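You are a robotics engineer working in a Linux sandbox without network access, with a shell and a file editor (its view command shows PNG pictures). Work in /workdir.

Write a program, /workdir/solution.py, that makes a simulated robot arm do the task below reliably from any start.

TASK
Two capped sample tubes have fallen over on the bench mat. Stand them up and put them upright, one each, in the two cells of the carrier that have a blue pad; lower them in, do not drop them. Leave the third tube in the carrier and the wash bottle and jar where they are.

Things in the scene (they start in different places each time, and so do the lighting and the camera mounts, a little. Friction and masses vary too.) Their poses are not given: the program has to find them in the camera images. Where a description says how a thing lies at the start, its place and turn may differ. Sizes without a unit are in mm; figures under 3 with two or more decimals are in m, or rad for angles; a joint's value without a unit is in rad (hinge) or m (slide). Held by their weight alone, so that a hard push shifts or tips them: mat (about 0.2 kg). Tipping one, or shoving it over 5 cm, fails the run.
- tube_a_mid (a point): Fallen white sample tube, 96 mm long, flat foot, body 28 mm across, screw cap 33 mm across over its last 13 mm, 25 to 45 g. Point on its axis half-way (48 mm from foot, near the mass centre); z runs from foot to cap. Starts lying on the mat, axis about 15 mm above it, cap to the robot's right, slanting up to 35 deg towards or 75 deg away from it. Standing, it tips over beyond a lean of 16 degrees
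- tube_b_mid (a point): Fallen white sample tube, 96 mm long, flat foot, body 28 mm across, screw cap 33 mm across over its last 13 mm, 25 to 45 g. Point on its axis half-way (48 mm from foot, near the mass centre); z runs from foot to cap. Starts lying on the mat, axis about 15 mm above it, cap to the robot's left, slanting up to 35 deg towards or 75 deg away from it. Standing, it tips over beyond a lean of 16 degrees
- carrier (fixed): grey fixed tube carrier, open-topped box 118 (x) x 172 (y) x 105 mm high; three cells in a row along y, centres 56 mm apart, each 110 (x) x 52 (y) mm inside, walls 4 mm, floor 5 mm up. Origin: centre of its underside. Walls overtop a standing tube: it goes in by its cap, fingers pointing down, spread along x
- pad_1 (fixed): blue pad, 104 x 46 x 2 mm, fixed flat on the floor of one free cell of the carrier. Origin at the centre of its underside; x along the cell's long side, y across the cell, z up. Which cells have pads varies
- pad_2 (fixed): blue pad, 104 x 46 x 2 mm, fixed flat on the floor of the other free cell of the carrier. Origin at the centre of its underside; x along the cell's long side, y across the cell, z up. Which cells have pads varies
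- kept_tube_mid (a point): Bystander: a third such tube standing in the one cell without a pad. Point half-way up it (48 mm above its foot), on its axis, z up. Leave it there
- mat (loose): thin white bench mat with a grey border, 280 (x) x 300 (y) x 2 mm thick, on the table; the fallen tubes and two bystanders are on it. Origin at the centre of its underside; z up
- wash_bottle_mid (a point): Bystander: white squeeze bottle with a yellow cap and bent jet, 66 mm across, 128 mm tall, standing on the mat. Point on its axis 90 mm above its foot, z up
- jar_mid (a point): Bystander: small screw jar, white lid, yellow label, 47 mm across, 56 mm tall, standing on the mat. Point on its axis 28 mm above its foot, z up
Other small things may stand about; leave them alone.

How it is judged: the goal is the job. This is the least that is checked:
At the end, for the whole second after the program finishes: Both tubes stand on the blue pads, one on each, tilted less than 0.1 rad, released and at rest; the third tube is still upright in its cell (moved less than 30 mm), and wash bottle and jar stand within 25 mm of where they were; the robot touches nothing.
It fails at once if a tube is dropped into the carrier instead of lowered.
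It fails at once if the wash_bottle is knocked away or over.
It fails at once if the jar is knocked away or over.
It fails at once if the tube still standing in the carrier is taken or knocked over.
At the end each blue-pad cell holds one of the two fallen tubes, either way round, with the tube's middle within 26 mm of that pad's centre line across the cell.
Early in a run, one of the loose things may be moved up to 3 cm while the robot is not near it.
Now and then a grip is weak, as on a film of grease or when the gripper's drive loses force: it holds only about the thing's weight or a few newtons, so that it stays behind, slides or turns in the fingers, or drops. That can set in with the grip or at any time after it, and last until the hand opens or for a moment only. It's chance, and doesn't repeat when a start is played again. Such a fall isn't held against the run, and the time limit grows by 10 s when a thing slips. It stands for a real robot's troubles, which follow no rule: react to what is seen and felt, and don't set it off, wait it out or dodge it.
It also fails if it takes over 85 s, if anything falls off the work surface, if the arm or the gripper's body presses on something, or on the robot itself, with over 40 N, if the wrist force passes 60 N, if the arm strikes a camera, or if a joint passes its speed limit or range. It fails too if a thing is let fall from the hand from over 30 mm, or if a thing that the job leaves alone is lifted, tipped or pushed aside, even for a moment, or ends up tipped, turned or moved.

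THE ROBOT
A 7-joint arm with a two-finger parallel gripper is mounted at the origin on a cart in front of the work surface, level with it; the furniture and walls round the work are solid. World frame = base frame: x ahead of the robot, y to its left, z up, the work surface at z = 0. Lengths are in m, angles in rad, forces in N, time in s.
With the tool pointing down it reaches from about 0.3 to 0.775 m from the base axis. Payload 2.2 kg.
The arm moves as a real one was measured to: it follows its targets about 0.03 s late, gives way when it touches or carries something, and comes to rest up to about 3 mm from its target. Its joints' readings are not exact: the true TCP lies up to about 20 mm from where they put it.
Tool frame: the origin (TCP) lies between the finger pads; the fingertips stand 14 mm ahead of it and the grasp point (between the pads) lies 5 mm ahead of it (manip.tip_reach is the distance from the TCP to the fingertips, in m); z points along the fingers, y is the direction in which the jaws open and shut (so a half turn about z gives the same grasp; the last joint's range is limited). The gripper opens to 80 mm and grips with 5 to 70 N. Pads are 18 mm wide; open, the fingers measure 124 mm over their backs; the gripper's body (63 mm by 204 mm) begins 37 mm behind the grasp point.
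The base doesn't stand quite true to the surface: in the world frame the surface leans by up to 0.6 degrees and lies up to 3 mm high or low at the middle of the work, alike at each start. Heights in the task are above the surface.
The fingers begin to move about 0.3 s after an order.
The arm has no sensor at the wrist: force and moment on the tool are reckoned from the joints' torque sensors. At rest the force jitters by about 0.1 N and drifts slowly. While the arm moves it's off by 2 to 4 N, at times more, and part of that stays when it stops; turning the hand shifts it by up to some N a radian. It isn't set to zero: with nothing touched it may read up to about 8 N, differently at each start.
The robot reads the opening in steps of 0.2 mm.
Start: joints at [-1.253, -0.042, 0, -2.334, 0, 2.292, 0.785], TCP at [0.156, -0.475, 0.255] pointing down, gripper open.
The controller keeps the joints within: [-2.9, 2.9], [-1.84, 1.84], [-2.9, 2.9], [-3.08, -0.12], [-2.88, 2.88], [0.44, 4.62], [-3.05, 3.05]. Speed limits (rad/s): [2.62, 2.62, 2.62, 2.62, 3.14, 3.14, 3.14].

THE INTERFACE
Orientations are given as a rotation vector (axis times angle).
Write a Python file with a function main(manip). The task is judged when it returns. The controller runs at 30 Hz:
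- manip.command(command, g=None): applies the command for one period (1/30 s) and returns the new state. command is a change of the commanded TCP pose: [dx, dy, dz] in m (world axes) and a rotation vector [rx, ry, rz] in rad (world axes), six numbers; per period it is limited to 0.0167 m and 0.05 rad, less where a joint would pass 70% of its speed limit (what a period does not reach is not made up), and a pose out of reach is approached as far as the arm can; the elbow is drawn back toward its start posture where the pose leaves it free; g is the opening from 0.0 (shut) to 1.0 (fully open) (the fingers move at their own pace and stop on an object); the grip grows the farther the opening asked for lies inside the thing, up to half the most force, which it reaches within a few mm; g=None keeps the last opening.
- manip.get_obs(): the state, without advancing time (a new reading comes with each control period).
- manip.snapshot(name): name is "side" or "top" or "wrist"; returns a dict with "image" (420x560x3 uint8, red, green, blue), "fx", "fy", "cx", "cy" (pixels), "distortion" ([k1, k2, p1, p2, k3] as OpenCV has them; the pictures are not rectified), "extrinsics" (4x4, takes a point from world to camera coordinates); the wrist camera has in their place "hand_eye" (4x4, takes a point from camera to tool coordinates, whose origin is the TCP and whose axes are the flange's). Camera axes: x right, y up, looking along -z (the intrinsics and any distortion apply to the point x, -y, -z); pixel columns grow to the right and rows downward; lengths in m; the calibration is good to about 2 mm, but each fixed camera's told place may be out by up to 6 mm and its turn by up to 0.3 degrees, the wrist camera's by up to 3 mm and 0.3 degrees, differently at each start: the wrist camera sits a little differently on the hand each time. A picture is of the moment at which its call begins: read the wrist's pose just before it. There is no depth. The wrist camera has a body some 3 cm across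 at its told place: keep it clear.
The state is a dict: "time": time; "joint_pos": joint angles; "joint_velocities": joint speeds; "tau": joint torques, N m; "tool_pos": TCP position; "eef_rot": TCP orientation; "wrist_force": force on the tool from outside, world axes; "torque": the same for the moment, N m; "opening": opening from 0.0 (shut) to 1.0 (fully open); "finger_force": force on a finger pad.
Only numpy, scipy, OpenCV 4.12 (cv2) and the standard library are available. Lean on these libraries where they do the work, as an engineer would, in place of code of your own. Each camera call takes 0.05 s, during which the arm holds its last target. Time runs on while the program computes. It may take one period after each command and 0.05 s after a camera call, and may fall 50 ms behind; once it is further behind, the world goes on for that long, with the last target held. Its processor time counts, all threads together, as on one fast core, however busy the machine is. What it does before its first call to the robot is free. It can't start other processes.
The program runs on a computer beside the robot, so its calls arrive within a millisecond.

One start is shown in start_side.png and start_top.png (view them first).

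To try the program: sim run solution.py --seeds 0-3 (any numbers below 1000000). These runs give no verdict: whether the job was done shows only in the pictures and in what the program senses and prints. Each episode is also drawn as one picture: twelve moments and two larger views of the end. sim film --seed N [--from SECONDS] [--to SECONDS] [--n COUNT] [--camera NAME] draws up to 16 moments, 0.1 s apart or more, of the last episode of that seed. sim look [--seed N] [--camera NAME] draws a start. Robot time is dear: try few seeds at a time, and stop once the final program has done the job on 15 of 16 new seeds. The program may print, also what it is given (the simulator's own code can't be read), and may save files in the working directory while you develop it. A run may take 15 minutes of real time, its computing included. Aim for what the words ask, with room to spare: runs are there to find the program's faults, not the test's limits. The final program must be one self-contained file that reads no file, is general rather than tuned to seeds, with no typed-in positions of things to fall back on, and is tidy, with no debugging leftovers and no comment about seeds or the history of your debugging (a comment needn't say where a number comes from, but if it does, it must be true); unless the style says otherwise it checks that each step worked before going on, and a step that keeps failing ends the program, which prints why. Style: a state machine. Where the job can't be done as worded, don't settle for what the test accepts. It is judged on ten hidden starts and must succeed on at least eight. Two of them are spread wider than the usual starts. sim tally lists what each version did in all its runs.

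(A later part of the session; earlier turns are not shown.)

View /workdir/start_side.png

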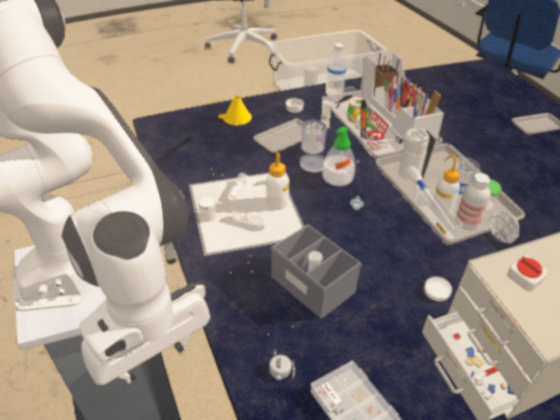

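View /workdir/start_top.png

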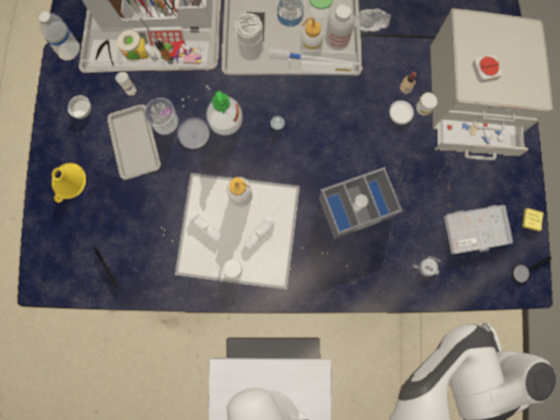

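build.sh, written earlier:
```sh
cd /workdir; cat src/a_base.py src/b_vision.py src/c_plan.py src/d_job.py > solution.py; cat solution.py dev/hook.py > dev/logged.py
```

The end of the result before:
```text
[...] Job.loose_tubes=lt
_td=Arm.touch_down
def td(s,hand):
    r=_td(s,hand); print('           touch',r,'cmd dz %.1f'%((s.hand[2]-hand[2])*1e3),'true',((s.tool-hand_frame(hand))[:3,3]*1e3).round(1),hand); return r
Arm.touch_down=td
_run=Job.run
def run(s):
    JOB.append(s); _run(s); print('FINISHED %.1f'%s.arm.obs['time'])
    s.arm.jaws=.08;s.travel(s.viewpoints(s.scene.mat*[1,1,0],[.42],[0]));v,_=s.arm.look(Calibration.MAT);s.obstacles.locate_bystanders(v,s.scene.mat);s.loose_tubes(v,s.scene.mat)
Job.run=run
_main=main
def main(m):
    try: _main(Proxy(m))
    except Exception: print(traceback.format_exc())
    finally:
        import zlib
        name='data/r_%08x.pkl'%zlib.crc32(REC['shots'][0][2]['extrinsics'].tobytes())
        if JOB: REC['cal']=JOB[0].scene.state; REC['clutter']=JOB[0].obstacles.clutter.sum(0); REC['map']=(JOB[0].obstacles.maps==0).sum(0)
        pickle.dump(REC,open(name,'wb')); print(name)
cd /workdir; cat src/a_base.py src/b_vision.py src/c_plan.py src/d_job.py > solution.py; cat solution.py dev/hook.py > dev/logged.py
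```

```bash
cd /workdir && cat > dev/e_final.py <<'EOF'
import sys; sys.path.insert(0,'dev')
from ed import F
d=F('d_job.py')
d.r('''    def true_joints(self):
''','''    def ideal_joints(self):
        """The joints with which an arm without errors would be at the hand's pose."""
''')
d.r('''        self.empty_cells = []  # padded cells that still need a tube; the first is served next
        self.lost_at = []      # where tubes have got away
        self.tube = None       # the tube being worked on, as last seen on the bench
        self.others = []       # other loose tubes
        self.held = None       # the tube in the fingers, in the tool frame
        self.goal = None       # hand pose at which the next grip or release takes place
        self.gripped_at = None  # hand pose at which the held tube was gripped
        self.askew = False     # whether the jaws met the tube at a slant
        self.upright = True    # whether the held tube is to be set down standing or lying
        self.lowered = False   # whether a tube has just been lowered into the next cell
        self.exit = []         # waypoints that take the open fingers clear of a tube
''','''        self.empty_cells = []   # padded cells that still need a tube; the first is served next
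        self.lost_at = []       # where tubes have got away
        self.tube = None        # the tube being worked on, as it last was on the bench
        self.others = []        # other loose tubes
        self.held = None        # the tube in the fingers, in the tool frame
        self.goal = None        # hand pose at which the next grip or release takes place
        self.gripped_at = None  # hand pose of the latest grip
        self.askew = False      # whether the jaws met the tube at a slant
        self.upright = True     # whether the held tube is to be set down standing or lying
        self.lowered = False    # whether a tube has just been lowered into the next cell
        self.exit = []          # waypoints with which the next travel leaves a grip or release
''')
d.r('''        def worth_stopping(hand):
            return self.just_lifted(hand) or (self.state is State.CARRY and not self.over_carrier(hand))
''','''        def worth_stopping(hand):
            nearing_carrier = self.state is State.CARRY and not self.over_carrier(hand)
            return nearing_carrier or self.just_lifted(hand)
''')
d.r('''        self.obstacles.rebuild(self.scene.carrier, [])
        tubes = [tube for tube in find_lying_tubes(view, self.scene.mat, centre, 0.2, 6)
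                 if tube.quality > FAINT_FIT and is_free(tube.mid)]
''','''        def is_real(tube):
            white_on_white = inside(tube.mid, self.scene.mat, MAT_HALF)
            return tube.quality > (FAINT_FIT if white_on_white else CLEAR_FIT) and is_free(tube.mid)

        self.obstacles.rebuild(self.scene.carrier, [])
        tubes = list(filter(is_real, find_lying_tubes(view, self.scene.mat, centre, 0.2, 6)))
''')
d.r('''        self.must_travel(self.viewpoints(cell_centre(carrier, 0, CARRIER_TOP), [distance], [carrier[2]]))
''','''        centre = cell_centre(carrier, 0, CARRIER_TOP)
        self.must_travel(self.viewpoints(centre, [distance], [carrier[2]]))
''')
d.r('''                return self.setback("the wash bottle and the jar are not both in sight", State.SEARCH)''',
'''                return self.setback("the wash bottle or the jar is not in sight", State.SEARCH)''')
d.r('''                self.tube, *self.others = tubes + [t for t in self.others if not view.sees(t.mid)]
''','''                elsewhere = [tube for tube in self.others
                             if not (view.sees(tube.mid) and inside(tube.mid, centre, 0.2))]
                self.tube, *self.others = (tubes + elsewhere)[:len(self.empty_cells)]
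''')
d.r('''which end is its cap, and plans the grip."""
        self.obstacles.rebuild(self.scene.carrier, self.others)
        self.arm.jaws = MAX_OPENING
''','''which end is its cap."""
        self.obstacles.rebuild(self.scene.carrier, self.others)
        self.open_for_view()
''')
d.r('''            self.arm.jaws = self.arm.jaws if self.exit else MAX_OPENING
''','''            self.open_for_view()
''')
d.r('''    def viewpoints(self''','''    def open_for_view(self):
        """Spreads the fingers out of the camera's way, unless they are still down among things."""
        if not self.exit:
            self.arm.jaws = MAX_OPENING

    def viewpoints(self''')
d.r('''        turn = wrap(seen.yaw - self.tube.yaw)
        if seen.quality < FAINT_FIT or np.linalg.norm(seen.mid - self.tube.mid) > 0.009 or abs(turn) > 0.1:
''','''        shift, turn = np.linalg.norm(seen.mid - self.tube.mid), wrap(seen.yaw - self.tube.yaw)
        if seen.quality < FAINT_FIT or shift > 0.009 or abs(turn) > 0.1:
''')
d.r('''        for self.upright in [True] * int(can_stand) + [False] * int(can_lie):
            self.goal = self.planner.set_down(arm.true_joints, arm.hand, self.held, scene.mat,
                                              scene.carrier, self.upright)
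            if self.goal is not None and self.travel(shifted(self.goal, 0.04 * UP)):
                if self.upright and self.grip_has_moved():
                    return self.setback("the tube has moved in the fingers", State.TURN_OVER)
                return State.SET_DOWN
''','''        for upright in compress((True, False), (can_stand, can_lie)):
            goal = self.planner.set_down(arm.true_joints, arm.hand, self.held, scene.mat,
                                         scene.carrier, upright)
            if goal is not None and self.travel(shifted(goal, 0.04 * UP)):
                if upright and self.grip_has_moved():
                    return self.setback("the tube has moved in the fingers", State.TURN_OVER)
                self.goal, self.upright = goal, upright
                return State.SET_DOWN
''')
d.r('''        self.tube = self.held.seen_from(np.linalg.inv(hand_frame(self.goal)))
        felt''','''        planned = self.held.seen_from(np.linalg.inv(hand_frame(self.goal)))
        felt''')
d.r("seen.mid[2] < self.tube.mid[2] + 0.005","seen.mid[2] < planned.mid[2] + 0.005")
d.r('''        self.exit = [backed_off(self.goal, RETREAT)]
        if not self.upright''','''        self.tube, self.exit = planned, [backed_off(self.goal, RETREAT)]
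        if not self.upright''')
d.cut('''        mid = np.r_[self.tube.mid[:2],
''','''        view, _ = self.arm.look()
        self.tube = fit_standing''','''        arm, mat, carrier = self.arm, self.scene.mat, self.scene.carrier
        mid = np.r_[self.tube.mid[:2], TUBE_HALF + MAT_TOP * inside(self.tube.mid, mat, MAT_HALF)]
        cell = cell_centre(carrier, self.empty_cells[0], PAD_TOP + TUBE_HALF)
        arm.jaws = CAP_OPENING
        self.obstacles.rebuild(carrier, [self.tube, *self.others])
        grips = self.planner.cap_grips(arm.true_joints, arm.hand, mid, cell, carrier)
        self.must_travel(*shifted(grips, 0.055 * UP))
        self.obstacles.rebuild(carrier, self.others)
''')
d.r('''        if not self.arm.touch_down(self.goal):
            print("         the hand is lower than the pad allows, so the tube has slid up on it")
''','''        if not self.arm.touch_down(self.goal):
            print("         full depth without a touch: the pad has pushed the tube up in the grip")
''')
d.w()
s=open('src/d_job.py').read().replace('true_joints','ideal_joints').replace('force_limit=np.inf','force_limit=35')
a=s.index('    def grip_cap'); b=s.index('    def carry')
blk=s[a:b].replace('self.arm.','arm.')
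open('src/d_job.py','w').write(s[:a]+blk+s[b:])
F('a_base.py').r('''A lying tube is gripped with the hand leaning over its cap, turned upright and set down on a free patch of the
bench. It is then gripped again from above, by its cap, and lowered into a cell until it touches.
''','''A lying tube is gripped with the hand leaning over its cap, turned upright and set down on a free
patch of the bench. It is then gripped again from above, by its cap, and lowered into a cell until
it touches. A tube with too little room round it for that is first laid down somewhere roomier.
''').w()
EOF
python3 dev/e_final.py && sh dev/build.sh && sed -n '/def grip_cap/,/def carry/p' solution.py; awk 'length>100{print FILENAME": "FNR": "$0}' src/*.py; python3 -m pyflakes solution.py 2>&1 | head
```

```text
    def grip_cap(self):
        """Grips the standing tube by its cap, with the jaws in line with the carrier's cells."""
        arm, mat, carrier = self.arm, self.scene.mat, self.scene.carrier
        mid = np.r_[self.tube.mid[:2], TUBE_HALF + MAT_TOP * inside(self.tube.mid, mat, MAT_HALF)]
        cell = cell_centre(carrier, self.empty_cells[0], PAD_TOP + TUBE_HALF)
        arm.jaws = CAP_OPENING
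        self.obstacles.rebuild(carrier, [self.tube, *self.others])
        grips = self.planner.cap_grips(arm.ideal_joints, arm.hand, mid, cell, carrier)
        self.must_travel(*shifted(grips, 0.055 * UP))
        self.obstacles.rebuild(carrier, self.others)
        view, _ = arm.look()
        self.tube = fit_standing_tube(view, level_grid(mid, 0.02, 0.001).reshape(-1, 3))
        if self.tube.quality < SURE_FIT:
            self.lost_at.append(mid)
            return self.setback("the tube is not standing", State.SEARCH)
        self.gripped_at = self.goal = hand_pose(self.tube.mid + CAP_GRIP * UP, arm.hand[3], 0)
        arm.move([shifted(self.goal, 0.03 * UP), self.goal])
        self.exit = [shifted(self.goal, 0.055 * UP)]
        if not (arm.grip() and arm.on_cap):
            arm.release(CAP_OPENING)
            return self.setback("no firm grip on the cap", State.GRIP_CAP)
        self.held = self.tube.seen_from(arm.tool)
        self.held.mid[1], self.askew = 0, False
        return State.CARRY

    def carry(self):
src/b_vision.py: 455:             hits, clear = self.trace(view, landmark, apply(frames[0], points), normals, slide, reach)
src/b_vision.py: 497:         columns = np.rint((shifts @ levers.T - offsets[0]) / step).astype(int).clip(0, len(offsets) - 1)
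src/c_plan.py: 239:             gap = np.minimum.reduce([gap, bottom[..., 2], self.obstacles.clearance(bottom) - radius])
src/c_plan.py: 277:         most of the way into line. Grips with which it cannot be stood up serve to take it out of a tight place.
src/c_plan.py: 290:             held = Tube(point - along * lying_axis(yaw), lying_axis(yaw)).seen_from(hand_frame(hand))
src/c_plan.py: 293:                 grips.append(Grip(hand, held, skew != 0, min(PICK_OPENING + 0.0006 * abs(skew), MAX_OPENING)))
src/c_plan.py: 336:         hands = hand_holding(held.mid, spots[which], wound(np.tile(yaws, len(usable)), spots[which]), pitch)
src/c_plan.py: 340:             next_grips = [hand_pose(spots[usable] + CAP_GRIP * UP, yaw, 0) for yaw in cell_yaws(carrier)]
solution.py:1426:24: undefined name 'compress'
```

```bash
cd /workdir && cat > dev/e2.py <<'EOF'
import sys; sys.path.insert(0,'dev')
from ed import F
F('a_base.py').r('import pairwise, product','import compress, pairwise, product').w()
F('b_vision.py').r('''            normals = lefts @ frames[0, :3, :3].T
            hits, clear = self.trace(view, landmark, apply(frames[0], points), normals, slide, reach)
''','''            placed, normals = apply(frames[0], points), lefts @ frames[0, :3, :3].T
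            hits, clear = self.trace(view, landmark, placed, normals, slide, reach)
''').r('''        columns = np.rint((shifts @ levers.T - offsets[0]) / step).astype(int).clip(0, len(offsets) - 1)
''','''        columns = np.rint((shifts @ levers.T - offsets[0]) / step).astype(int)
        columns = columns.clip(0, len(offsets) - 1)
''').w()
F('c_plan.py').r('''            gap = np.minimum.reduce([gap, bottom[..., 2], self.obstacles.clearance(bottom) - radius])
''','''            sideways = self.obstacles.clearance(bottom) - radius
            gap = np.minimum.reduce([gap, bottom[..., 2], sideways])
''').r('''        most of the way into line. Grips with which it cannot be stood up serve to take it out of a tight place.
''','''        most of the way into line. Grips with which it cannot be stood up serve to take it out of a
        tight place.
''').r('''            held = Tube(point - along * lying_axis(yaw), lying_axis(yaw)).seen_from(hand_frame(hand))
''','''            axis, frame = lying_axis(yaw), hand_frame(hand)
            held = Tube(point - along * axis, axis).seen_from(frame)
''').r('''            if clear_of_palm and apply(hand_frame(hand), self.body)[:, 2].min() > BENCH_GAP:
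                grips.append(Grip(hand, held, skew != 0, min(PICK_OPENING + 0.0006 * abs(skew), MAX_OPENING)))
''','''            if clear_of_palm and apply(frame, self.body)[:, 2].min() > BENCH_GAP:
                opening = min(PICK_OPENING + 0.0006 * abs(skew), MAX_OPENING)
                grips.append(Grip(hand, held, skew != 0, opening))
''').r('''                             + 20 * abs(along)
                             + 7 *''','''                             + 20 * abs(along) + 7 *''').r('''        hands = hand_holding(held.mid, spots[which], wound(np.tile(yaws, len(usable)), spots[which]), pitch)
''','''        mids = spots[which]
        hands = hand_holding(held.mid, mids, wound(np.tile(yaws, len(usable)), mids), pitch)
''').r('''            next_grips = [hand_pose(spots[usable] + CAP_GRIP * UP, yaw, 0) for yaw in cell_yaws(carrier)]
''','''            caps = spots[usable] + CAP_GRIP * UP
            next_grips = [hand_pose(caps, yaw, 0) for yaw in cell_yaws(carrier)]
''').r('hand_pose(spots[which], cap_yaws','hand_pose(mids, cap_yaws').r('''        if jar is None:
            return False
''','''        if jar is None:
            return
''').r('''points[possible]
        return True
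''','''points[possible]
''').w()
EOF
python3 dev/e2.py; sed -i 's/true_joints/ideal_joints/g' dev/synth.py dev/hook.py dev/drop.py; sh dev/build.sh; python3 -m pyflakes solution.py; awk 'length>100' solution.py; timeout 900 python3 dev/synth.py 0 140 | grep 'Stopped\|^ok\|Error'
```

```bash
cd /workdir && timeout 3000 sim run dev/logged.py --seeds 200-202 | tee data/log200.txt | python3 dev/brief.py
```

```text
ok 105 105 [46.3  49.3  62.46 77.1 ]
```

```text


seed 200: ran (55.7 s, 1.83 s of it while the program computed) {'wrist_N': 16.23, 'joint_speed': 0.59}

  >> printed: 
  1.9 SEARCH c0.35 seen [480. 246.] [-105.5 5.3] [91.1 -0.2] [-40.7 89.4] [-18.5 -74.5] c0.40 
  5.5 APPROACH grip lean 15 along 40 skew 0 gap 24 yaw 1.80 L0.43 [0.8 0.7 0. ] H0.27/0.5 H0.33/168.0 touch True [-0.4 -0.1 -0.4] H0.27/-0.7 H0.35/167.2 S0.67 [-1.3 -1.9 -0. ] H0.47/-0.5 touch True [-0.4 -0.6 -0.9] S0.55 [-0.8 -1. -0. ] 
  25.9 SEARCH c0.33 seen [480. 248.] [-105.9 4.7] [91.3 0.2] [-17.1 -74.1] c0.41 
  29.4 APPROACH grip lean 35 along 40 skew 0 gap 41 yaw -0.83 L0.39 [ 0.4 -0.6 0. ] H0.38/0.4 touch True [-0.6 -0.9  3.2] H0.38/0.3 S0.64 [-2.2 -1.9 -0. ] 
  >> the grip has gone weak 
  42.2 RECOVER 
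  >> the hand met an obstacle 
  42.4 RECOVER S0.63 [ 7.7 2. -0. ] H0.50/-0.8 touch True [-0.4 -0.6 -0.6] S0.55 [-0.5 -0.8 -0. ] 
  >> FINISHED 52.0 c0.18 seen [480. 248.] [-105.5 5. ] [91.4 0.2] 
  >> Done: both tubes stand on the blue pads. 
  >> data/r_6a27321c.pkl 

seed 201: ran (59.72 s, 2.13 s of it while the program computed) {'wrist_N': 9.58, 'joint_speed': 0.6}

  >> printed: 
  2.1 SEARCH c0.36 seen [530. 154.] [-106.6 -1.1] [96.1 -8.3] [14.4 73.3] [-19.3 -78.7] c0.44 
  5.2 APPROACH grip lean 32 along 11 skew 40 gap 34 yaw 1.77 L0.31 [ 2. -1. 0.] touch True [-0.1 -1.  -0.1] 
  >> the tube had to be laid down for a better grip c0.44 
  16.2 APPROACH grip lean 32 along 13 skew 0 gap 46 yaw 1.55 L0.45 [ 0.1 -1.9 0. ] H0.31/-2.2 H0.34/0.3 touch True [-0.1 -0.6 -1.2] H0.33/-2.6 H0.35/0.2 S0.67 [-1.1 -0.3 -0. ] H0.48/-0.5 touch True [-0.3 -0.6 -0.5] S0.59 [ 0.2 -1.6 -0. ] 
  33.9 SEARCH c0.32 seen [531. 156.] [-107.5 -1.9] [95.8 -9.1] [-19.2 -79. ] c0.41 
  37.4 APPROACH grip lean 35 along 40 skew 0 gap 37 yaw -0.83 L0.36 [-1.2 2.3 0. ] H0.34/0.6 H0.39/10.8 touch True [-0.5 -0.9 -0.7] H0.36/0.6 H0.42/-0.4 S0.68 [-0.6 -1.6 -0. ] H0.50/-0.8 touch True [-0.5 -0.7 -0.2] S0.56 [-0.3 -0.8 -0. ] 
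  >> FINISHED 55.9 c0.14 seen [530. 155.] [-106.5 -1.4] [95.6 -9.2] 
  >> Done: both tubes stand on the blue pads. 
  >> data/r_eb06267a.pkl 

seed 202: ran (52.77 s, 1.62 s of it while the program computed) {'wrist_N': 6.05, 'joint_speed': 0.59}

  >> printed: 
  2.3 SEARCH c0.36 seen [535. 156.] [-108.5 11.8] [93.3 9.1] [-17.1 79.7] [-38.1 -82.4] c0.28 
  5.5 APPROACH grip lean 15 along 40 skew 0 gap 16 yaw 1.01 L0.33 [ 0.9 -2.8 0. ] H0.27/1.1 H0.26/4.8 touch True [ 0.2  0.  -5. ] H0.30/-2.3 H0.28/3.2 S0.62 [-6.9 -5.3 -0. ] H0.50/0.2 touch True [-0.2 -0.7 -0.5] S0.60 [-3. -0.6 -0. ] 
  24.5 SEARCH c0.31 seen [531. 153.] [-108.1 11.8] [93.9 9.5] [-37.9 -82.3] c0.40 
  28.4 APPROACH grip lean 32 along 13 skew 0 gap 43 yaw -1.94 L0.38 [ 0.4 -3.5 0. ] H0.37/-2.6 touch True [-0.3 -0.8  1.7] H0.39/-2.9 S0.64 [ 0.6 1.3 -0. ] H0.51/-0.9 touch True [-0.2 -0.7 -0.9] S0.62 [ 0. -0.8 -0. ] 
  >> FINISHED 48.8 c0.15 seen [533. 157.] [-107.9 11.1] [94.3 7.6] 
  >> Done: both tubes stand on the blue pads. 
  >> data/r_195ee77d.pkl 
  >> 3 run 
 seed 202 drawn, picture: /workdir/pics/film_32_202.png
```

```bash
cd /workdir && python3 dev/trace.py data/r_6a27321c.pkl 41.2 43.6; grep -n -B3 -A12 'gone weak' data/log200.txt | cut -c1-150
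```

```text
41.20 GRIP_C [573.8 -57.9  89. ] [-0.3 -1.1  0.3] [2.3 6.  4.9] w64.1 F0.0
41.23 GRIP_C [573.8 -57.9  89. ] [-0.2 -1.1  0.4] [2.2 6.  4.9] w64.1 F0.0
41.27 GRIP_C [573.8 -57.9  89. ] [-0.2 -1.1  0.4] [2.3 6.1 4.7] w64.1 F0.0
41.30 GRIP_C [573.8 -57.9  89. ] [-0.2 -1.1  0.4] [2.2 6.1 4.7] w64.1 F0.0
41.33 GRIP_C [573.8 -57.9  89. ] [-0.2 -1.1  0.4] [2.3 6.  4.8] w64.1 F0.0
41.37 GRIP_C [573.8 -57.9  89. ] [-0.2 -1.1  0.4] [2.3 6.1 4.5] w64.1 F0.0
41.40 GRIP_C [573.8 -57.9  89. ] [-0.2 -1.1  0.4] [2.2 6.  4.8] w62.9 F0.0
41.43 GRIP_C [573.8 -57.9  89. ] [-0.2 -1.1  0.4] [2.4 6.1 4.6] w60.6 F0.0
41.47 GRIP_C [573.8 -57.9  89. ] [-0.2 -1.1  0.4] [2.4 6.  4.7] w57.9 F0.0
41.50 GRIP_C [573.8 -57.9  89. ] [-0.2 -1.1  0.4] [2.3 6.  4.6] w54.7 F0.0
41.53 GRIP_C [573.8 -57.9  89. ] [-0.2 -1.1  0.3] [2.4 6.  4.7] w51.7 F0.0
41.57 GRIP_C [573.8 -57.9  89. ] [-0.2 -1.1  0.3] [2.4 6.  4.8] w48.5 F0.0
41.60 GRIP_C [573.8 -57.9  89. ] [-0.2 -1.1  0.3] [2.4 6.  4.8] w45.0 F0.0
41.63 GRIP_C [573.8 -57.9  89. ] [-0.2 -1.1  0.3] [2.3 5.9 4.7] w41.8 F0.0
41.67 GRIP_C [573.8 -57.9  89. ] [-0.2 -1.1  0.3] [2.3 6.  4.7] w38.6 F0.0
41.70 GRIP_C [573.8 -57.9  89. ] [-0.2 -1.1  0.3] [2.3 6.  4.8] w35.1 F0.0
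41.73 GRIP_C [573.8 -57.9  89. ] [-0.2 -1.1  0.3] [2.3 6.  4.9] w31.9 F5.2
41.77 GRIP_C [573.8 -57.9  89. ] [-0.2 -1.1  0.3] [2.3 5.8 5.2] w30.9 F35.0
41.80 GRIP_C [573.8 -57.9  89. ] [-0.2 -1.1  0.3] [2.2 5.9 5. ] w30.9 F35.0
41.83 GRIP_C [573.8 -57.9  89. ] [-0.2 -1.1  0.3] [2.3 5.9 5.2] w30.9 F35.0
41.87 GRIP_C [573.8 -57.9  89. ] [-0.2 -1.1  0.3] [2.3 6.  5.2] w30.9 F35.0
41.90 CARRY [573.8 -57.9  89.3] [-0.2 -1.1  0.3] [2.1 6.  5.1] w30.9 F35.0
41.93 CARRY [573.8 -57.9  90. ] [-0.1 -1.1  0. ] [2.2 5.9 4.5] w30.9 F14.7
41.97 CARRY [573.8 -57.9  91. ] [ 0.  -1.1 -0.5] [2.3 5.9 4.1] w31.4 F4.6
42.00 CARRY [573.8 -57.9  92.3] [ 0.3 -1.1 -1.1] [2.4 6.  3.9] w31.7 F1.7
42.03 CARRY [573.8 -57.9  94. ] [ 0.6 -1.2 -1.6] [2.1 6.1 3.6] w31.7 F1.2
42.07 CARRY [573.8 -57.9  95.7] [ 0.9 -1.2 -2. ] [2.3 6.  3.7] w31.7 F1.1
42.10 CARRY [573.8 -57.9  97.1] [ 1.1 -1.3 -1.8] [2.1 5.7 3.5] w31.7 F1.1
42.13 CARRY [573.8 -57.9  98.3] [ 1.2 -1.3 -1.3] [1.8 5.6 3.9] w31.7 F1.1
42.17 CARRY [573.8 -57.9  99.1] [ 1.2 -1.3 -0.3] [1.9 5.7 4.2] w31.7 F1.1
42.20 CARRY [573.8 -57.9  99.5] [ 1.2 -1.3  0.6] [1.7 5.3 4.4] w30.4 F35.0
42.23 RECOVE [573.8 -57.9  99.3] [ 1.1 -1.2  1.3] [1.6 5.2 4.9] w30.4 F35.0
42.27 RECOVE [573.8 -57.9  98.9] [ 1.  -1.1  1.9] [1.6 5.1 4.9] w30.4 F35.0
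42.30 RECOVE [573.8 -57.9  98.3] [ 0.8 -1.1  1.9] [2.1 5.2 4.4] w30.4 F35.0
42.33 RECOVE [573.8 -57.9  97.5] [ 0.2 -1.1  1.6] [1.5 5.4 4.7] w30.4 F35.0
42.37 RECOVE [573.8 -57.9  96.7] [-0.3 -1.   1.3] [1.5 5.7 4.5] w30.4 F35.0
42.40 RECOVE [573.8 -57.9  95.9] [-0.4 -1.   1. ] [-0.6  6.1 18.8] w30.4 F35.0
42.43 RECOVE [573.8 -57.9  95.7] [ 0.1 -1.1  1.9] [1.1 5.7 8.1] w30.4 F35.0
42.47 RECOVE [573.8 -57.9  95.3] [ 0.2 -1.2  2.2] [0.6 5.7 8.7] w30.4 F35.0
42.50 RECOVE [573.8 -57.9  94.7] [ 0.2 -1.2  2.5] [0.7 5.6 9.5] w30.4 F35.0
42.53 RECOVE [573.8 -57.9  94.2] [ 0.2 -1.2  3. ] [ 0.7  5.7 10.5] w30.4 F35.0
42.57 RECOVE [573.8 -57.9  93.7] [ 0.1 -1.1  3.5] [ 0.7  5.6 11.3] w30.4 F35.0
42.60 RECOVE [573.8 -57.9  93.1] [ 0.2 -1.1  4. ] [ 0.5  5.7 12.4] w30.4 F35.0
42.63 RECOVE [573.8 -57.9  92.6] [ 0.2 -1.1  4.5] [ 0.2  5.8 13.5] w30.4 F35.0
42.67 RECOVE [573.8 -57.9  92.1] [ 0.2 -1.1  5. ] [ 0.1  6.  14.5] w30.4 F35.0
42.70 RECOVE [573.8 -57.9  91.6] [ 0.2 -1.1  5.5] [-0.1  5.9 15.6] w30.4 F35.0
42.73 RECOVE [573.8 -57.9  91. ] [ 0.2 -1.1  5.9] [-0.5  5.8 16.6] w30.4 F35.0
42.77 RECOVE [573.8 -57.9  90.5] [ 0.2 -1.1  6.4] [-0.8  5.7 17.6] w30.4 F35.0
42.80 RECOVE [573.8 -57.9  90. ] [ 0.2 -1.1  6.9] [-0.8  5.8 18.7] w30.4 F35.0
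42.83 RECOVE [573.8 -57.9  89.4] [ 0.2 -1.1  7.4] [-1.2  5.8 19.9] w30.4 F35.0
42.87 RECOVE [573.8 -57.9  89.1] [ 0.2 -1.1  7.9] [-1.5  5.8 20.5] w30.4 F35.0
42.90 RECOVE [573.8 -57.9  89. ] [ 0.2 -1.1  8.2] [-1.4  5.9 20.8] w30.4 F35.0
42.93 RECOVE [573.8 -57.9  89. ] [ 0.2 -1.1  8.4] [-1.4  5.9 20.7] w30.4 F35.0
42.97 RECOVE [573.8 -57.9  89. ] [ 0.2 -1.1  8.4] [-1.5  5.8 20.8] w30.4 F35.0
43.00 RECOVE [573.8 -57.9  89. ] [ 0.2 -1.1  8.4] [-1.4  5.9 20.8] w30.4 F35.0
43.03 RECOVE [573.8 -57.9  89. ] [ 0.2 -1.1  8.4] [-1.5  5.9 20.7] w30.4 F35.0
43.07 RECOVE [573.8 -57.9  89. ] [ 0.2 -1.1  8.4] [-1.4  6.  20.7] w30.4 F35.0
43.10 RECOVE [573.8 -57.9  89. ] [ 0.2 -1.1  8.4] [-1.5  5.9 20.8] w30.4 F35.0
43.13 RECOVE [573.8 -57.9  89. ] [ 0.2 -1.1  8.4] [-1.4  6.  20.7] w30.4 F35.0
43.17 RECOVE [573.8 -57.9  89. ] [ 0.2 -1.1  8.4] [-1.4  6.  20.7] w30.4 F35.0
43.20 RECOVE [573.8 -57.9  89. ] [ 0.2 -1.1  8.4] [-1.5  6.  20.8] w30.4 F35.0
43.23 RECOVE [573.8 -57.9  89. ] [ 0.3 -1.1  8.1] [2.3 5.4 7.9] w31.7 F0.1
43.27 RECOVE [573.8 -57.9  89. ] [-0.1 -1.   6.4] [2.2 5.2 6.7] w33.9 F0.0
43.30 RECOVE [573.8 -57.9  89. ] [-0.7 -1.   3.6] [1.7 5.4 5.5] w36.6 F0.0
43.33 RECOVE [573.8 -57.9  89. ] [-1.  -0.9  0.7] [1.4 5.8 5.1] w39.6 F0.0
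43.37 RECOVE [573.8 -57.9  89. ] [-1.  -0.9 -1.5] [1.7 5.3 4. ] w42.8 F0.0
43.40 RECOVE [573.8 -57.9  89. ] [-0.8 -1.  -2.6] [1.6 5.4 4.1] w46.0 F0.0
43.43 RECOVE [573.8 -57.9  89. ] [-0.5 -1.1 -2.8] [1.4 5.5 4.6] w49.5 F0.0
43.47 RECOVE [573.8 -57.9  89. ] [-0.1 -1.2 -2.1] [1.7 5.8 5. ] w52.5 F0.0
43.50 GRIP_C [573.8 -57.9  89.3] [ 0.4 -1.2 -1.2] [1.8 5.6 5.1] w54.2 F0.0
43.53 GRIP_C [573.8 -57.9  90. ] [ 0.8 -1.3 -0.6] [1.6 5.3 5.1] w55.2 F0.0
43.57 GRIP_C [573.8 -57.9  91. ] [ 0.9 -1.2 -0.4] [1.8 5.6 4.7] w55.7 F0.0
43.60 GRIP_C [573.8 -57.9  92.3] [ 0.9 -1.2 -0.5] [1.7 5.5 4.2] w55.7 F0.0

43-     38.5 s  GRIP_CAP
44-               standing q 0.64 [-2.2 -1.9 -0. ]
45-     41.9 s  CARRY
46:             the grip has gone weak
47-     42.2 s  RECOVER
48-             the hand met an obstacle
49-     42.4 s  RECOVER
50-     43.5 s  GRIP_CAP
51-               standing q 0.63 [ 7.7  2.  -0. ]
52-     46.1 s  CARRY
53-               held q 0.50 dpitch -0.8 [ 0.3  0.4 -0.6] F 35.0 w 30.7
54-     47.6 s  INSERT
55-               touch True cmd dz -3.4 true [-0.4 -0.6 -0.6] [ 0.461 -0.218  0.096  1.472 -0.001]
56-     50.8 s  CHECK_CELLS
57-               standing q 0.55 [-0.5 -0.8 -0. ]
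58-    FINISHED 52.0
```

```bash
cd /workdir && cat > dev/e3.py <<'EOF'
import sys; sys.path.insert(0,'dev')
from ed import F
F('d_job.py').r('''    def touch_down(self, hand):
        """Lowers the held tube to about the given pose. Says whether it was felt to land."""
        self.move([shifted(hand, 0.011 * UP)])
''','''    def touch_down(self, hand, above=0.011, below=0.010):
        """Creeps down through the given pose until the held tube is felt to land, if it is."""
        self.move([shifted(hand, above * UP)])
''').r("hand[2] - 0.010:","hand[2] - below:").r('''            arm.move([self.gripped_at], 0.08)
''','''            arm.touch_down(self.gripped_at, above=arm.hand[2] - self.gripped_at[2], below=0)
''').w()
EOF
python3 dev/e3.py; sed -i 's/def td(s,hand):/def td(s,hand,**k):/; s/r=_td(s,hand);/r=_td(s,hand,**k);/' dev/hook.py; sh dev/build.sh;  timeout 3000 sim run dev/logged.py --seeds 203-206 | tee data/log203.txt | python3 dev/brief.py
```

```text


seed 203: ran (50.19 s, 1.81 s of it while the program computed) {'wrist_N': 7.86, 'joint_speed': 0.59}

  >> printed: 
  2.0 SEARCH c0.45 seen [519. 105.] [98.3 9.6] [-102.7 -2.8] [-14.3 -80. ] [-33.3 91.9] c0.37 
  4.6 APPROACH grip lean -15 along 40 skew 0 gap 28 yaw 1.53 L0.34 [-2.9 3.1 0. ] H0.31/-1.0 H0.33/-0.1 touch True [ 0.7 -2.2  1.8] H0.32/-0.5 H0.33/0.1 S0.64 [-0.4 5.1 -0. ] H0.53/-1.2 touch True [-0.3 -0.4 -0.2] S0.54 [ 1.7 -2.3 -0. ] 
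  23.8 SEARCH c0.31 seen [522. 105.] [98.6 9.8] [-102.5 -3. ] [-33.2 91.9] c0.46 
  27.1 APPROACH grip lean 25 along 13 skew 0 gap 28 yaw 0.99 L0.39 [-0.2 -0.5 0. ] H0.43/0.8 touch True [-0.2 -1.4  1.7] H0.43/0.6 S0.57 [-0.2 -1.5 -0. ] H0.51/-0.5 touch True [-0.4 -0.5 -0.1] S0.60 [-0.3 -1.8 -0. ] 
  >> FINISHED 46.6 c0.16 seen [522. 105.] [98.6 9.7] [-102.6 -1.4] 
  >> Done: both tubes stand on the blue pads. 
  >> data/r_f5d8edd8.pkl 

seed 204: ran (51.04 s, 1.76 s of it while the program computed) {'wrist_N': 5.72, 'joint_speed': 0.59}

  >> printed: 
  2.0 SEARCH c0.38 seen [491. 245.] [-108. 11.6] [97. -3.8] [-17.3 -80.6] [-14.9 83.7] c0.34 
  5.1 APPROACH grip lean 32 along 13 skew 0 gap 36 yaw -1.09 L0.35 [-1.7 1.5 0. ] H0.36/-2.4 touch True [-0.3 -0.9  2.6] H0.37/-2.4 S0.67 [-0.4 -1.1 -0. ] H0.48/-0.8 touch True [-0.3 -0.5 -0.1] S0.59 [-0.9 -2. -0. ] 
  24.8 SEARCH c0.35 seen [490. 246.] [-107.8 11.3] [97.2 -3.9] [-14.4 83.6] c0.37 
  28.5 APPROACH grip lean 25 along 13 skew 0 gap 21 yaw 1.47 L0.33 [ 1.1 -1.7 0. ] H0.35/0.4 H0.35/0.3 touch True [-0.3 -0.1 -2.7] H0.34/0.5 H0.36/0.2 S0.63 [ 0.6 -2.1 -0. ] H0.50/-0.6 touch True [-0.4 -0.5 -0.7] S0.54 [-1.1 -0.7 -0. ] 
  >> FINISHED 47.3 c0.15 seen [491. 247.] [-107.8 11. ] [97.2 -4. ] 
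  >> Done: both tubes stand on the blue pads. 
  >> data/r_eebf7a9d.pkl 

seed 205: ran (75.0 s, 2.87 s of it while the program computed) {'wrist_N': 8.51, 'joint_speed': 0.6}

  >> printed: 
  1.8 SEARCH c0.33 seen [451. 208.] [-106. 3.8] [92.8 -9.1] [ 6.8 -63.8] [-0.4 77.2] c0.32 
  4.8 APPROACH grip lean 32 along 11 skew 40 gap 16 yaw -1.49 L0.37 [-1.6 1.6 0. ] touch True [-0.5 -0.4  1.3] 
  >> the tube had to be laid down for a better grip c0.59 
  13.7 APPROACH grip lean 32 along 13 skew 0 gap 70 yaw -1.46 L0.48 [-0.5 2.5 0. ] 
  >> the grip has gone weak 
  17.3 RECOVER touch False [-0.8 -0.8  0.8] 
  18.6 APPROACH grip lean 32 along 13 skew 0 gap 70 yaw -1.46 L0.49 [-0.8 3.3 0. ] H0.40/0.1 touch True [-0.4 -1.   0.1] H0.40/0.1 S0.61 [-2. -2.5 -0. ] H0.49/0.4 touch True [-0.1 -0.3 -0.4] S0.54 [-0.2 -0.5 -0. ] 
  40.6 SEARCH c0.34 seen [449. 208.] [-106.2 4. ] [92.6 -9.2] [-0.5 77.1] c0.33 
  44.0 APPROACH grip lean 32 along 11 skew 34 gap 33 yaw 1.19 L0.30 [-0.1 -0.8 0. ] touch True [-0.7 -1.   0.3] 
  >> the tube had to be laid down for a better grip c0.57 
  53.7 APPROACH grip lean 32 along 13 skew 0 gap 95 yaw 0.79 L0.53 [-1.3 -1.2 0. ] H0.39/0.2 touch True [-0.5 -1.2 -0.7] H0.39/-0.2 S0.61 [-1.6 -2.6 -0. ] H0.48/0.3 touch True [-0.3 -0.5 -0.4] S0.52 [-0.1 -0.9 -0. ] 
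  >> FINISHED 71.4 c0.16 seen [450. 209.] [-106.1 3.6] [92.6 -9.2] 
  >> Done: both tubes stand on the blue pads. 
  >> data/r_e23319fc.pkl 

seed 206: ran (52.82 s, 1.77 s of it while the program computed) {'wrist_N': 8.57, 'joint_speed': 0.77}

  >> printed: 
  2.3 SEARCH c0.31 seen [445. 132.] [96.2 5.1] [-106.3 0.2] [-30.2 91.8] [-15.9 -86.9] c0.38 
  5.3 APPROACH grip lean 32 along 13 skew 0 gap 58 yaw 1.49 L0.36 [ 0.6 -0.2 0. ] H0.38/-1.1 touch True [ 0.3  1.9 -0.7] H0.38/-1.1 S0.64 [-0.8 2.3 -0. ] H0.51/0.5 touch True [-0.4  0.6  0.1] S0.62 [-0.6 -1.7 -0. ] 
  24.4 SEARCH c0.29 seen [445. 134.] [124.6 0. ] [-106.2 -0.2] [-15.7 -87.2] c0.32 
  28.2 APPROACH grip lean 32 along 13 skew 0 gap 48 yaw -1.33 L0.43 [4.2 2. 0. ] H0.39/-2.3 touch True [-0.2  0.8 -4.8] H0.37/-3.2 S0.63 [ 0.5 0.3 -0. ] H0.51/0.1 touch True [-0.5  0.6  0.2] S0.59 [-1. -1. -0.] 
  >> FINISHED 48.8 c0.16 seen [445. 133.] [126. 0.6] [-106.3 0.2] 
  >> Done: both tubes stand on the blue pads. 
  >> data/r_28ba08cb.pkl 
  >> 4 run 
 seed 206 drawn, picture: /workdir/pics/film_36_206.png
```

```bash
cd /workdir && sim film --seed 206 --from 0 --to 10 --n 16 --camera top
```

```text
picture: /workdir/pics/part_1_206.png
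```

View /workdir/pics/part_1_206.png

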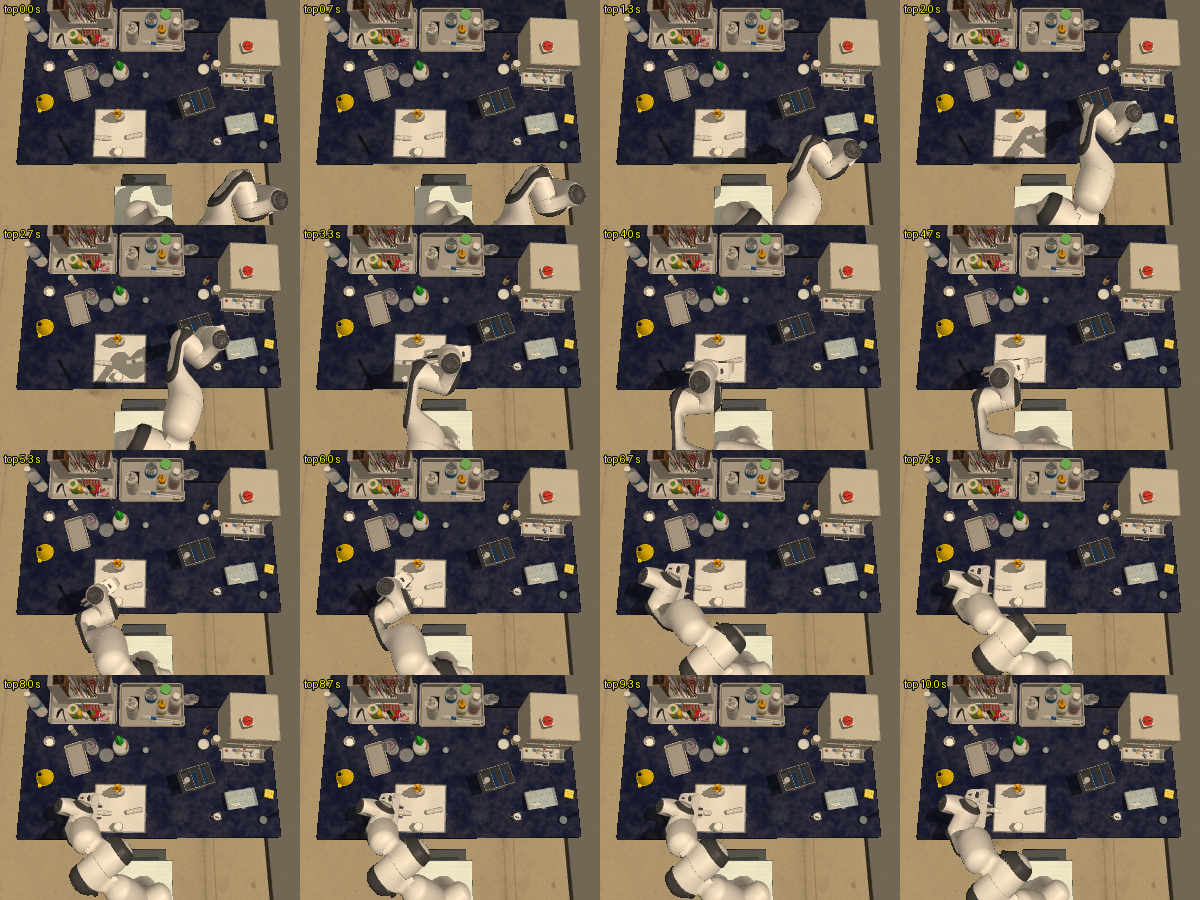

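```bash
cd /workdir && sim film --seed 206 --from 10 --to 25 --n 16 --camera top
```

View /workdir/pics/part_2_206.png

```text
picture: /workdir/pics/part_2_206.png
```

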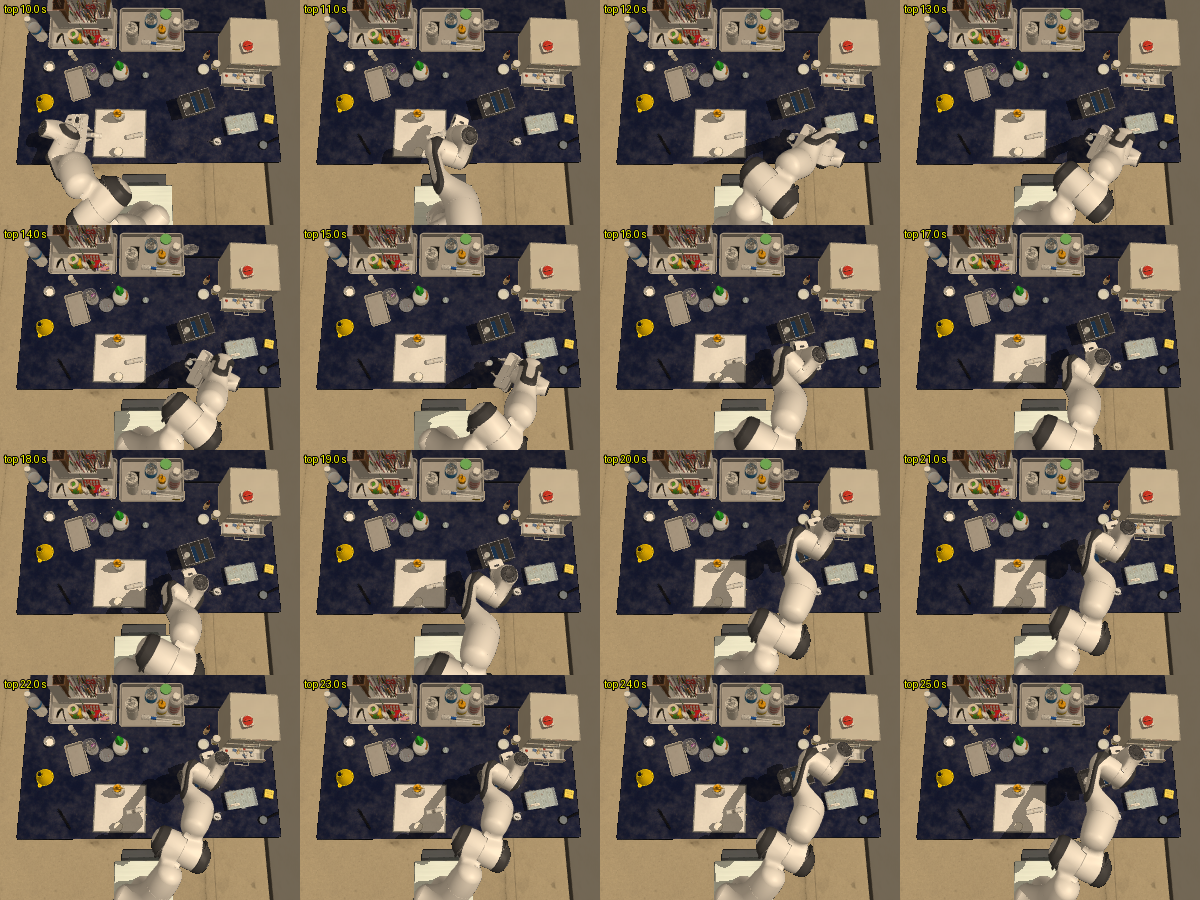

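```bash
cd /workdir && cat > dev/bot.py <<'EOF'
import sys,pickle,cv2,numpy as np
sys.path.insert(0,'.')
from solution import *
R=pickle.load(open(sys.argv[1],'rb'))
ims=[]
seen=set()
for name,k,axes,eye,*_ in R['fits']:
    if eye[2]>0.36 and k not in seen:
        seen.add(k); n,o,x=R['shots'][k]; im=x['image']
        r,_,b=cv2.split(cv2.blur(im.astype(np.float32),(3,3))); y=(r-b)/(r+b+20)
        print(o['time'],y.max())
        ims.append(np.vstack([im[...,::-1],cv2.applyColorMap((y.clip(0,1)*255).astype(np.uint8),cv2.COLORMAP_JET)]))
cv2.imwrite('pics/m.png',np.hstack(ims))
EOF
python3 dev/bot.py data/r_28ba08cb.pkl
```

View /workdir/pics/m.png

```text
3.9917 0.8957126
26.9167 0.89637303
51.1917 0.8948598
```

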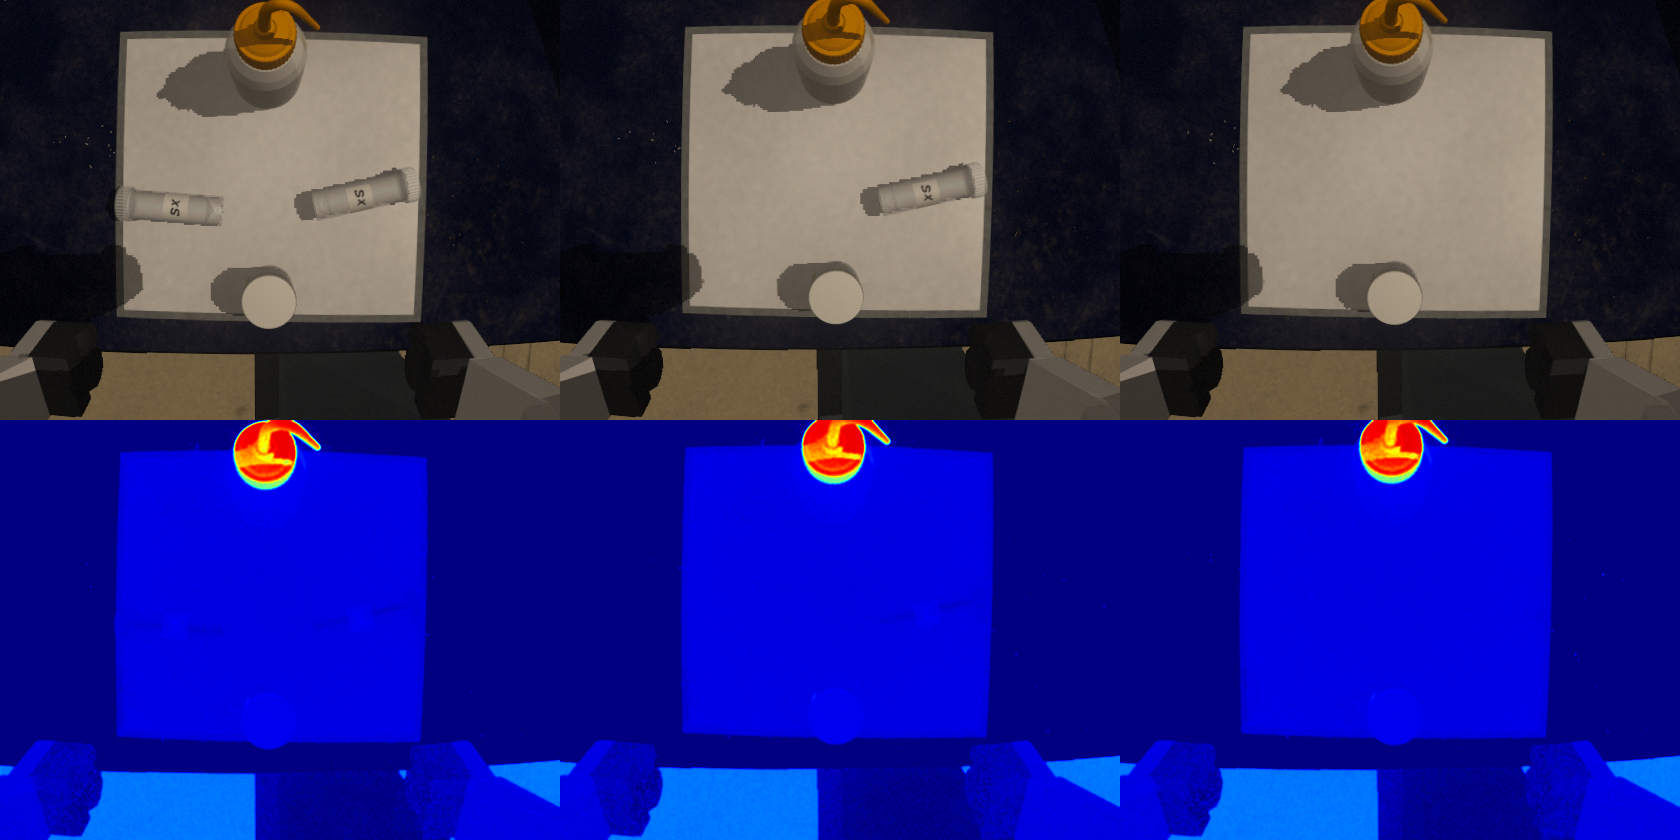

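```bash
cd /workdir && cat > dev/e4.py <<'EOF'
import sys; sys.path.insert(0,'dev')
from ed import F
F('b_vision.py').r('''    depth = 0.002 * cv2.distanceTransform(yellowest(view, grid).astype(np.uint8), cv2.DIST_L2, 5)
''','''    yellow = yellowest(view, grid) & view.sees(grid)
    depth = 0.002 * cv2.distanceTransform(yellow.astype(np.uint8), cv2.DIST_L2, 5)
''').w()
F('d_job.py').r('''            self.open_for_view()
            if not self.travel(self.viewpoints(centre, [0.42], [0 if place is mat else bearing])):
''','''            yaw = 0 if place is mat else bearing
            aim = centre + 0.015 * heading(yaw)  # keeps the tops of far things in the picture
            self.open_for_view()
            if not self.travel(self.viewpoints(aim, [0.42], [yaw])):
''').w()
EOF
python3 dev/e4.py; sh dev/build.sh; timeout 900 python3 dev/synth.py 0 140 | grep 'Stopped\|^ok\|Error'; timeout 3000 sim run dev/logged.py --seeds 206-208 | tee data/log206.txt | python3 dev/brief.py
```

```text
ok 105 105 [46.6  49.4  62.46 77.  ]


seed 206: ran (52.61 s, 1.76 s of it while the program computed) {'wrist_N': 8.22, 'joint_speed': 0.77}

  >> printed: 
  2.3 SEARCH c0.31 seen [445. 131.] [95.4 5.4] [-106.2 0.2] [-29.9 92. ] [-16.1 -87. ] c0.39 
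  5.3 APPROACH grip lean 32 along 13 skew 0 gap 57 yaw 1.49 L0.36 [ 0.6 -0.2 0. ] H0.38/-0.7 touch True [ 0.3  2.  -0.7] H0.39/-0.9 S0.65 [-0.7 2.1 -0. ] H0.51/0.4 touch True [-0.4  0.6 -0. ] S0.62 [-0.9 -1.6 -0. ] 
  24.2 SEARCH c0.31 seen [445. 134.] [95.4 4.8] [-106.4 -0.1] [-16.1 -87. ] c0.30 
  28.0 APPROACH grip lean 32 along 13 skew 0 gap 41 yaw -1.33 L0.43 [4.2 1.9 0. ] H0.39/-2.3 touch True [-0.3  1.  -4.8] H0.37/-3.1 S0.63 [ 0.6 0.4 -0. ] H0.50/-0.1 touch True [-0.5  0.7  0.2] S0.58 [-0.9 -0.9 -0. ] 
  >> FINISHED 48.6 c0.19 seen [445. 133.] [92.9 5.2] [-106.1 0.2] 
  >> Done: both tubes stand on the blue pads. 
  >> data/r_28ba08cb.pkl 

seed 207: ran (68.28 s, 2.59 s of it while the program computed) {'wrist_N': 7.51, 'joint_speed': 0.62}

  >> printed: 
  2.2 SEARCH c0.36 seen [470. 58.] [89.9 2.9] [-101.8 8.2] [-8.2 83.7] [-25.9 -81.5] c0.42 
  4.7 APPROACH grip lean 32 along 11 skew 34 gap 40 yaw 1.72 L0.34 [-0.3 0. 0. ] touch True [-0.  -1.7  1.8] 
  >> the tube had to be laid down for a better grip c0.61 
  14.1 APPROACH grip lean 32 along 13 skew 0 gap 47 yaw 1.24 L0.54 [ 0.3 -0.5 0. ] 
  >> the grip has gone weak 
  17.5 RECOVER touch False [-0.1 -1.4  1.1] 
  18.9 APPROACH grip lean 32 along 13 skew 0 gap 47 yaw 1.24 L0.54 [ 0.2 -0.5 0. ] 
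  >> the grip has gone weak 
  22.3 RECOVER touch False [-0.4 -0.9  1.6] 
  23.6 APPROACH grip lean 32 along 13 skew 0 gap 47 yaw 1.24 L0.54 [ 2.3 -1.2 0. ] H0.40/0.5 touch True [ 0.1 -1.4 -0.1] H0.41/0.7 S0.62 [-0.3 -3.3 -0. ] H0.50/0.8 touch True [-0.4 -0.6 -1. ] S0.50 [-0.1 -1.7 -0. ] 
  42.9 SEARCH c0.32 seen [472. 59.] [89.9 2.8] [-101.7 7.9] [-25.9 -81.6] c0.33 
  45.9 APPROACH grip lean -15 along 40 skew 0 gap 32 yaw 2.22 L0.40 [-0.6 0.6 0. ] H0.36/-2.3 H0.41/0.2 touch True [-0.3 -0.8  0.7] H0.36/-1.8 S0.67 [ 1.2 0.6 -0. ] H0.47/-0.5 touch True [-0.6 -0.9  0.5] S0.52 [-0.4 -1.5 -0. ] 
  >> FINISHED 64.9 c0.20 seen [472. 59.] [90.2 2.4] [-101.9 8. ] 
  >> Done: both tubes stand on the blue pads. 
  >> data/r_780beff5.pkl 

seed 208: ran (62.67 s, 2.18 s of it while the program computed) {'wrist_N': 9.15, 'joint_speed': 0.6}

  >> printed: 
  2.3 SEARCH c0.34 seen [577. 48.] [95.7 10.1] [-100.1 4.4] [ 16.8 -65. ] [-22.7 89.8] c0.29 
  4.9 APPROACH grip lean 20 along 11 skew 40 gap 28 yaw -1.40 L0.29 [3.6 2.6 0. ] touch True [-0.1 -1.2 -0.1] 
  >> the tube had to be laid down for a better grip c0.51 
  15.5 APPROACH grip lean 15 along 13 skew 0 gap 78 yaw -1.15 L0.46 [-0.9 0.3 0. ] H0.39/0.6 touch True [-0.1 -1.  -0.8] H0.39/0.4 S0.63 [ 1.5 -1.5 -0. ] H0.51/-0.8 touch True [-0.2 -0.6 -0.8] S0.56 [ 0.1 0.5 -0. ] 
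  36.3 SEARCH c0.28 seen [578. 49.] [95.7 9.9] [-100.2 3.8] [-22.9 89.8] c0.50 
  39.8 APPROACH grip lean 32 along 13 skew 0 gap 39 yaw 1.62 L0.35 [ 2. -1.6 0. ] H0.40/0.1 touch True [-0.4 -1.5 -3.8] H0.40/0.0 S0.58 [-0.1 -2. -0. ] H0.49/-0.5 touch True [-0.2 -0.7 -0.7] S0.59 [-0.5 -0.2 -0. ] 
  >> FINISHED 58.8 c0.17 seen [578. 50.] [95.8 9.7] [-100.1 4.6] 
  >> Done: both tubes stand on the blue pads. 
  >> data/r_b238af29.pkl 
  >> 3 run 
 seed 208 drawn, picture: /workdir/pics/film_39_208.png
```

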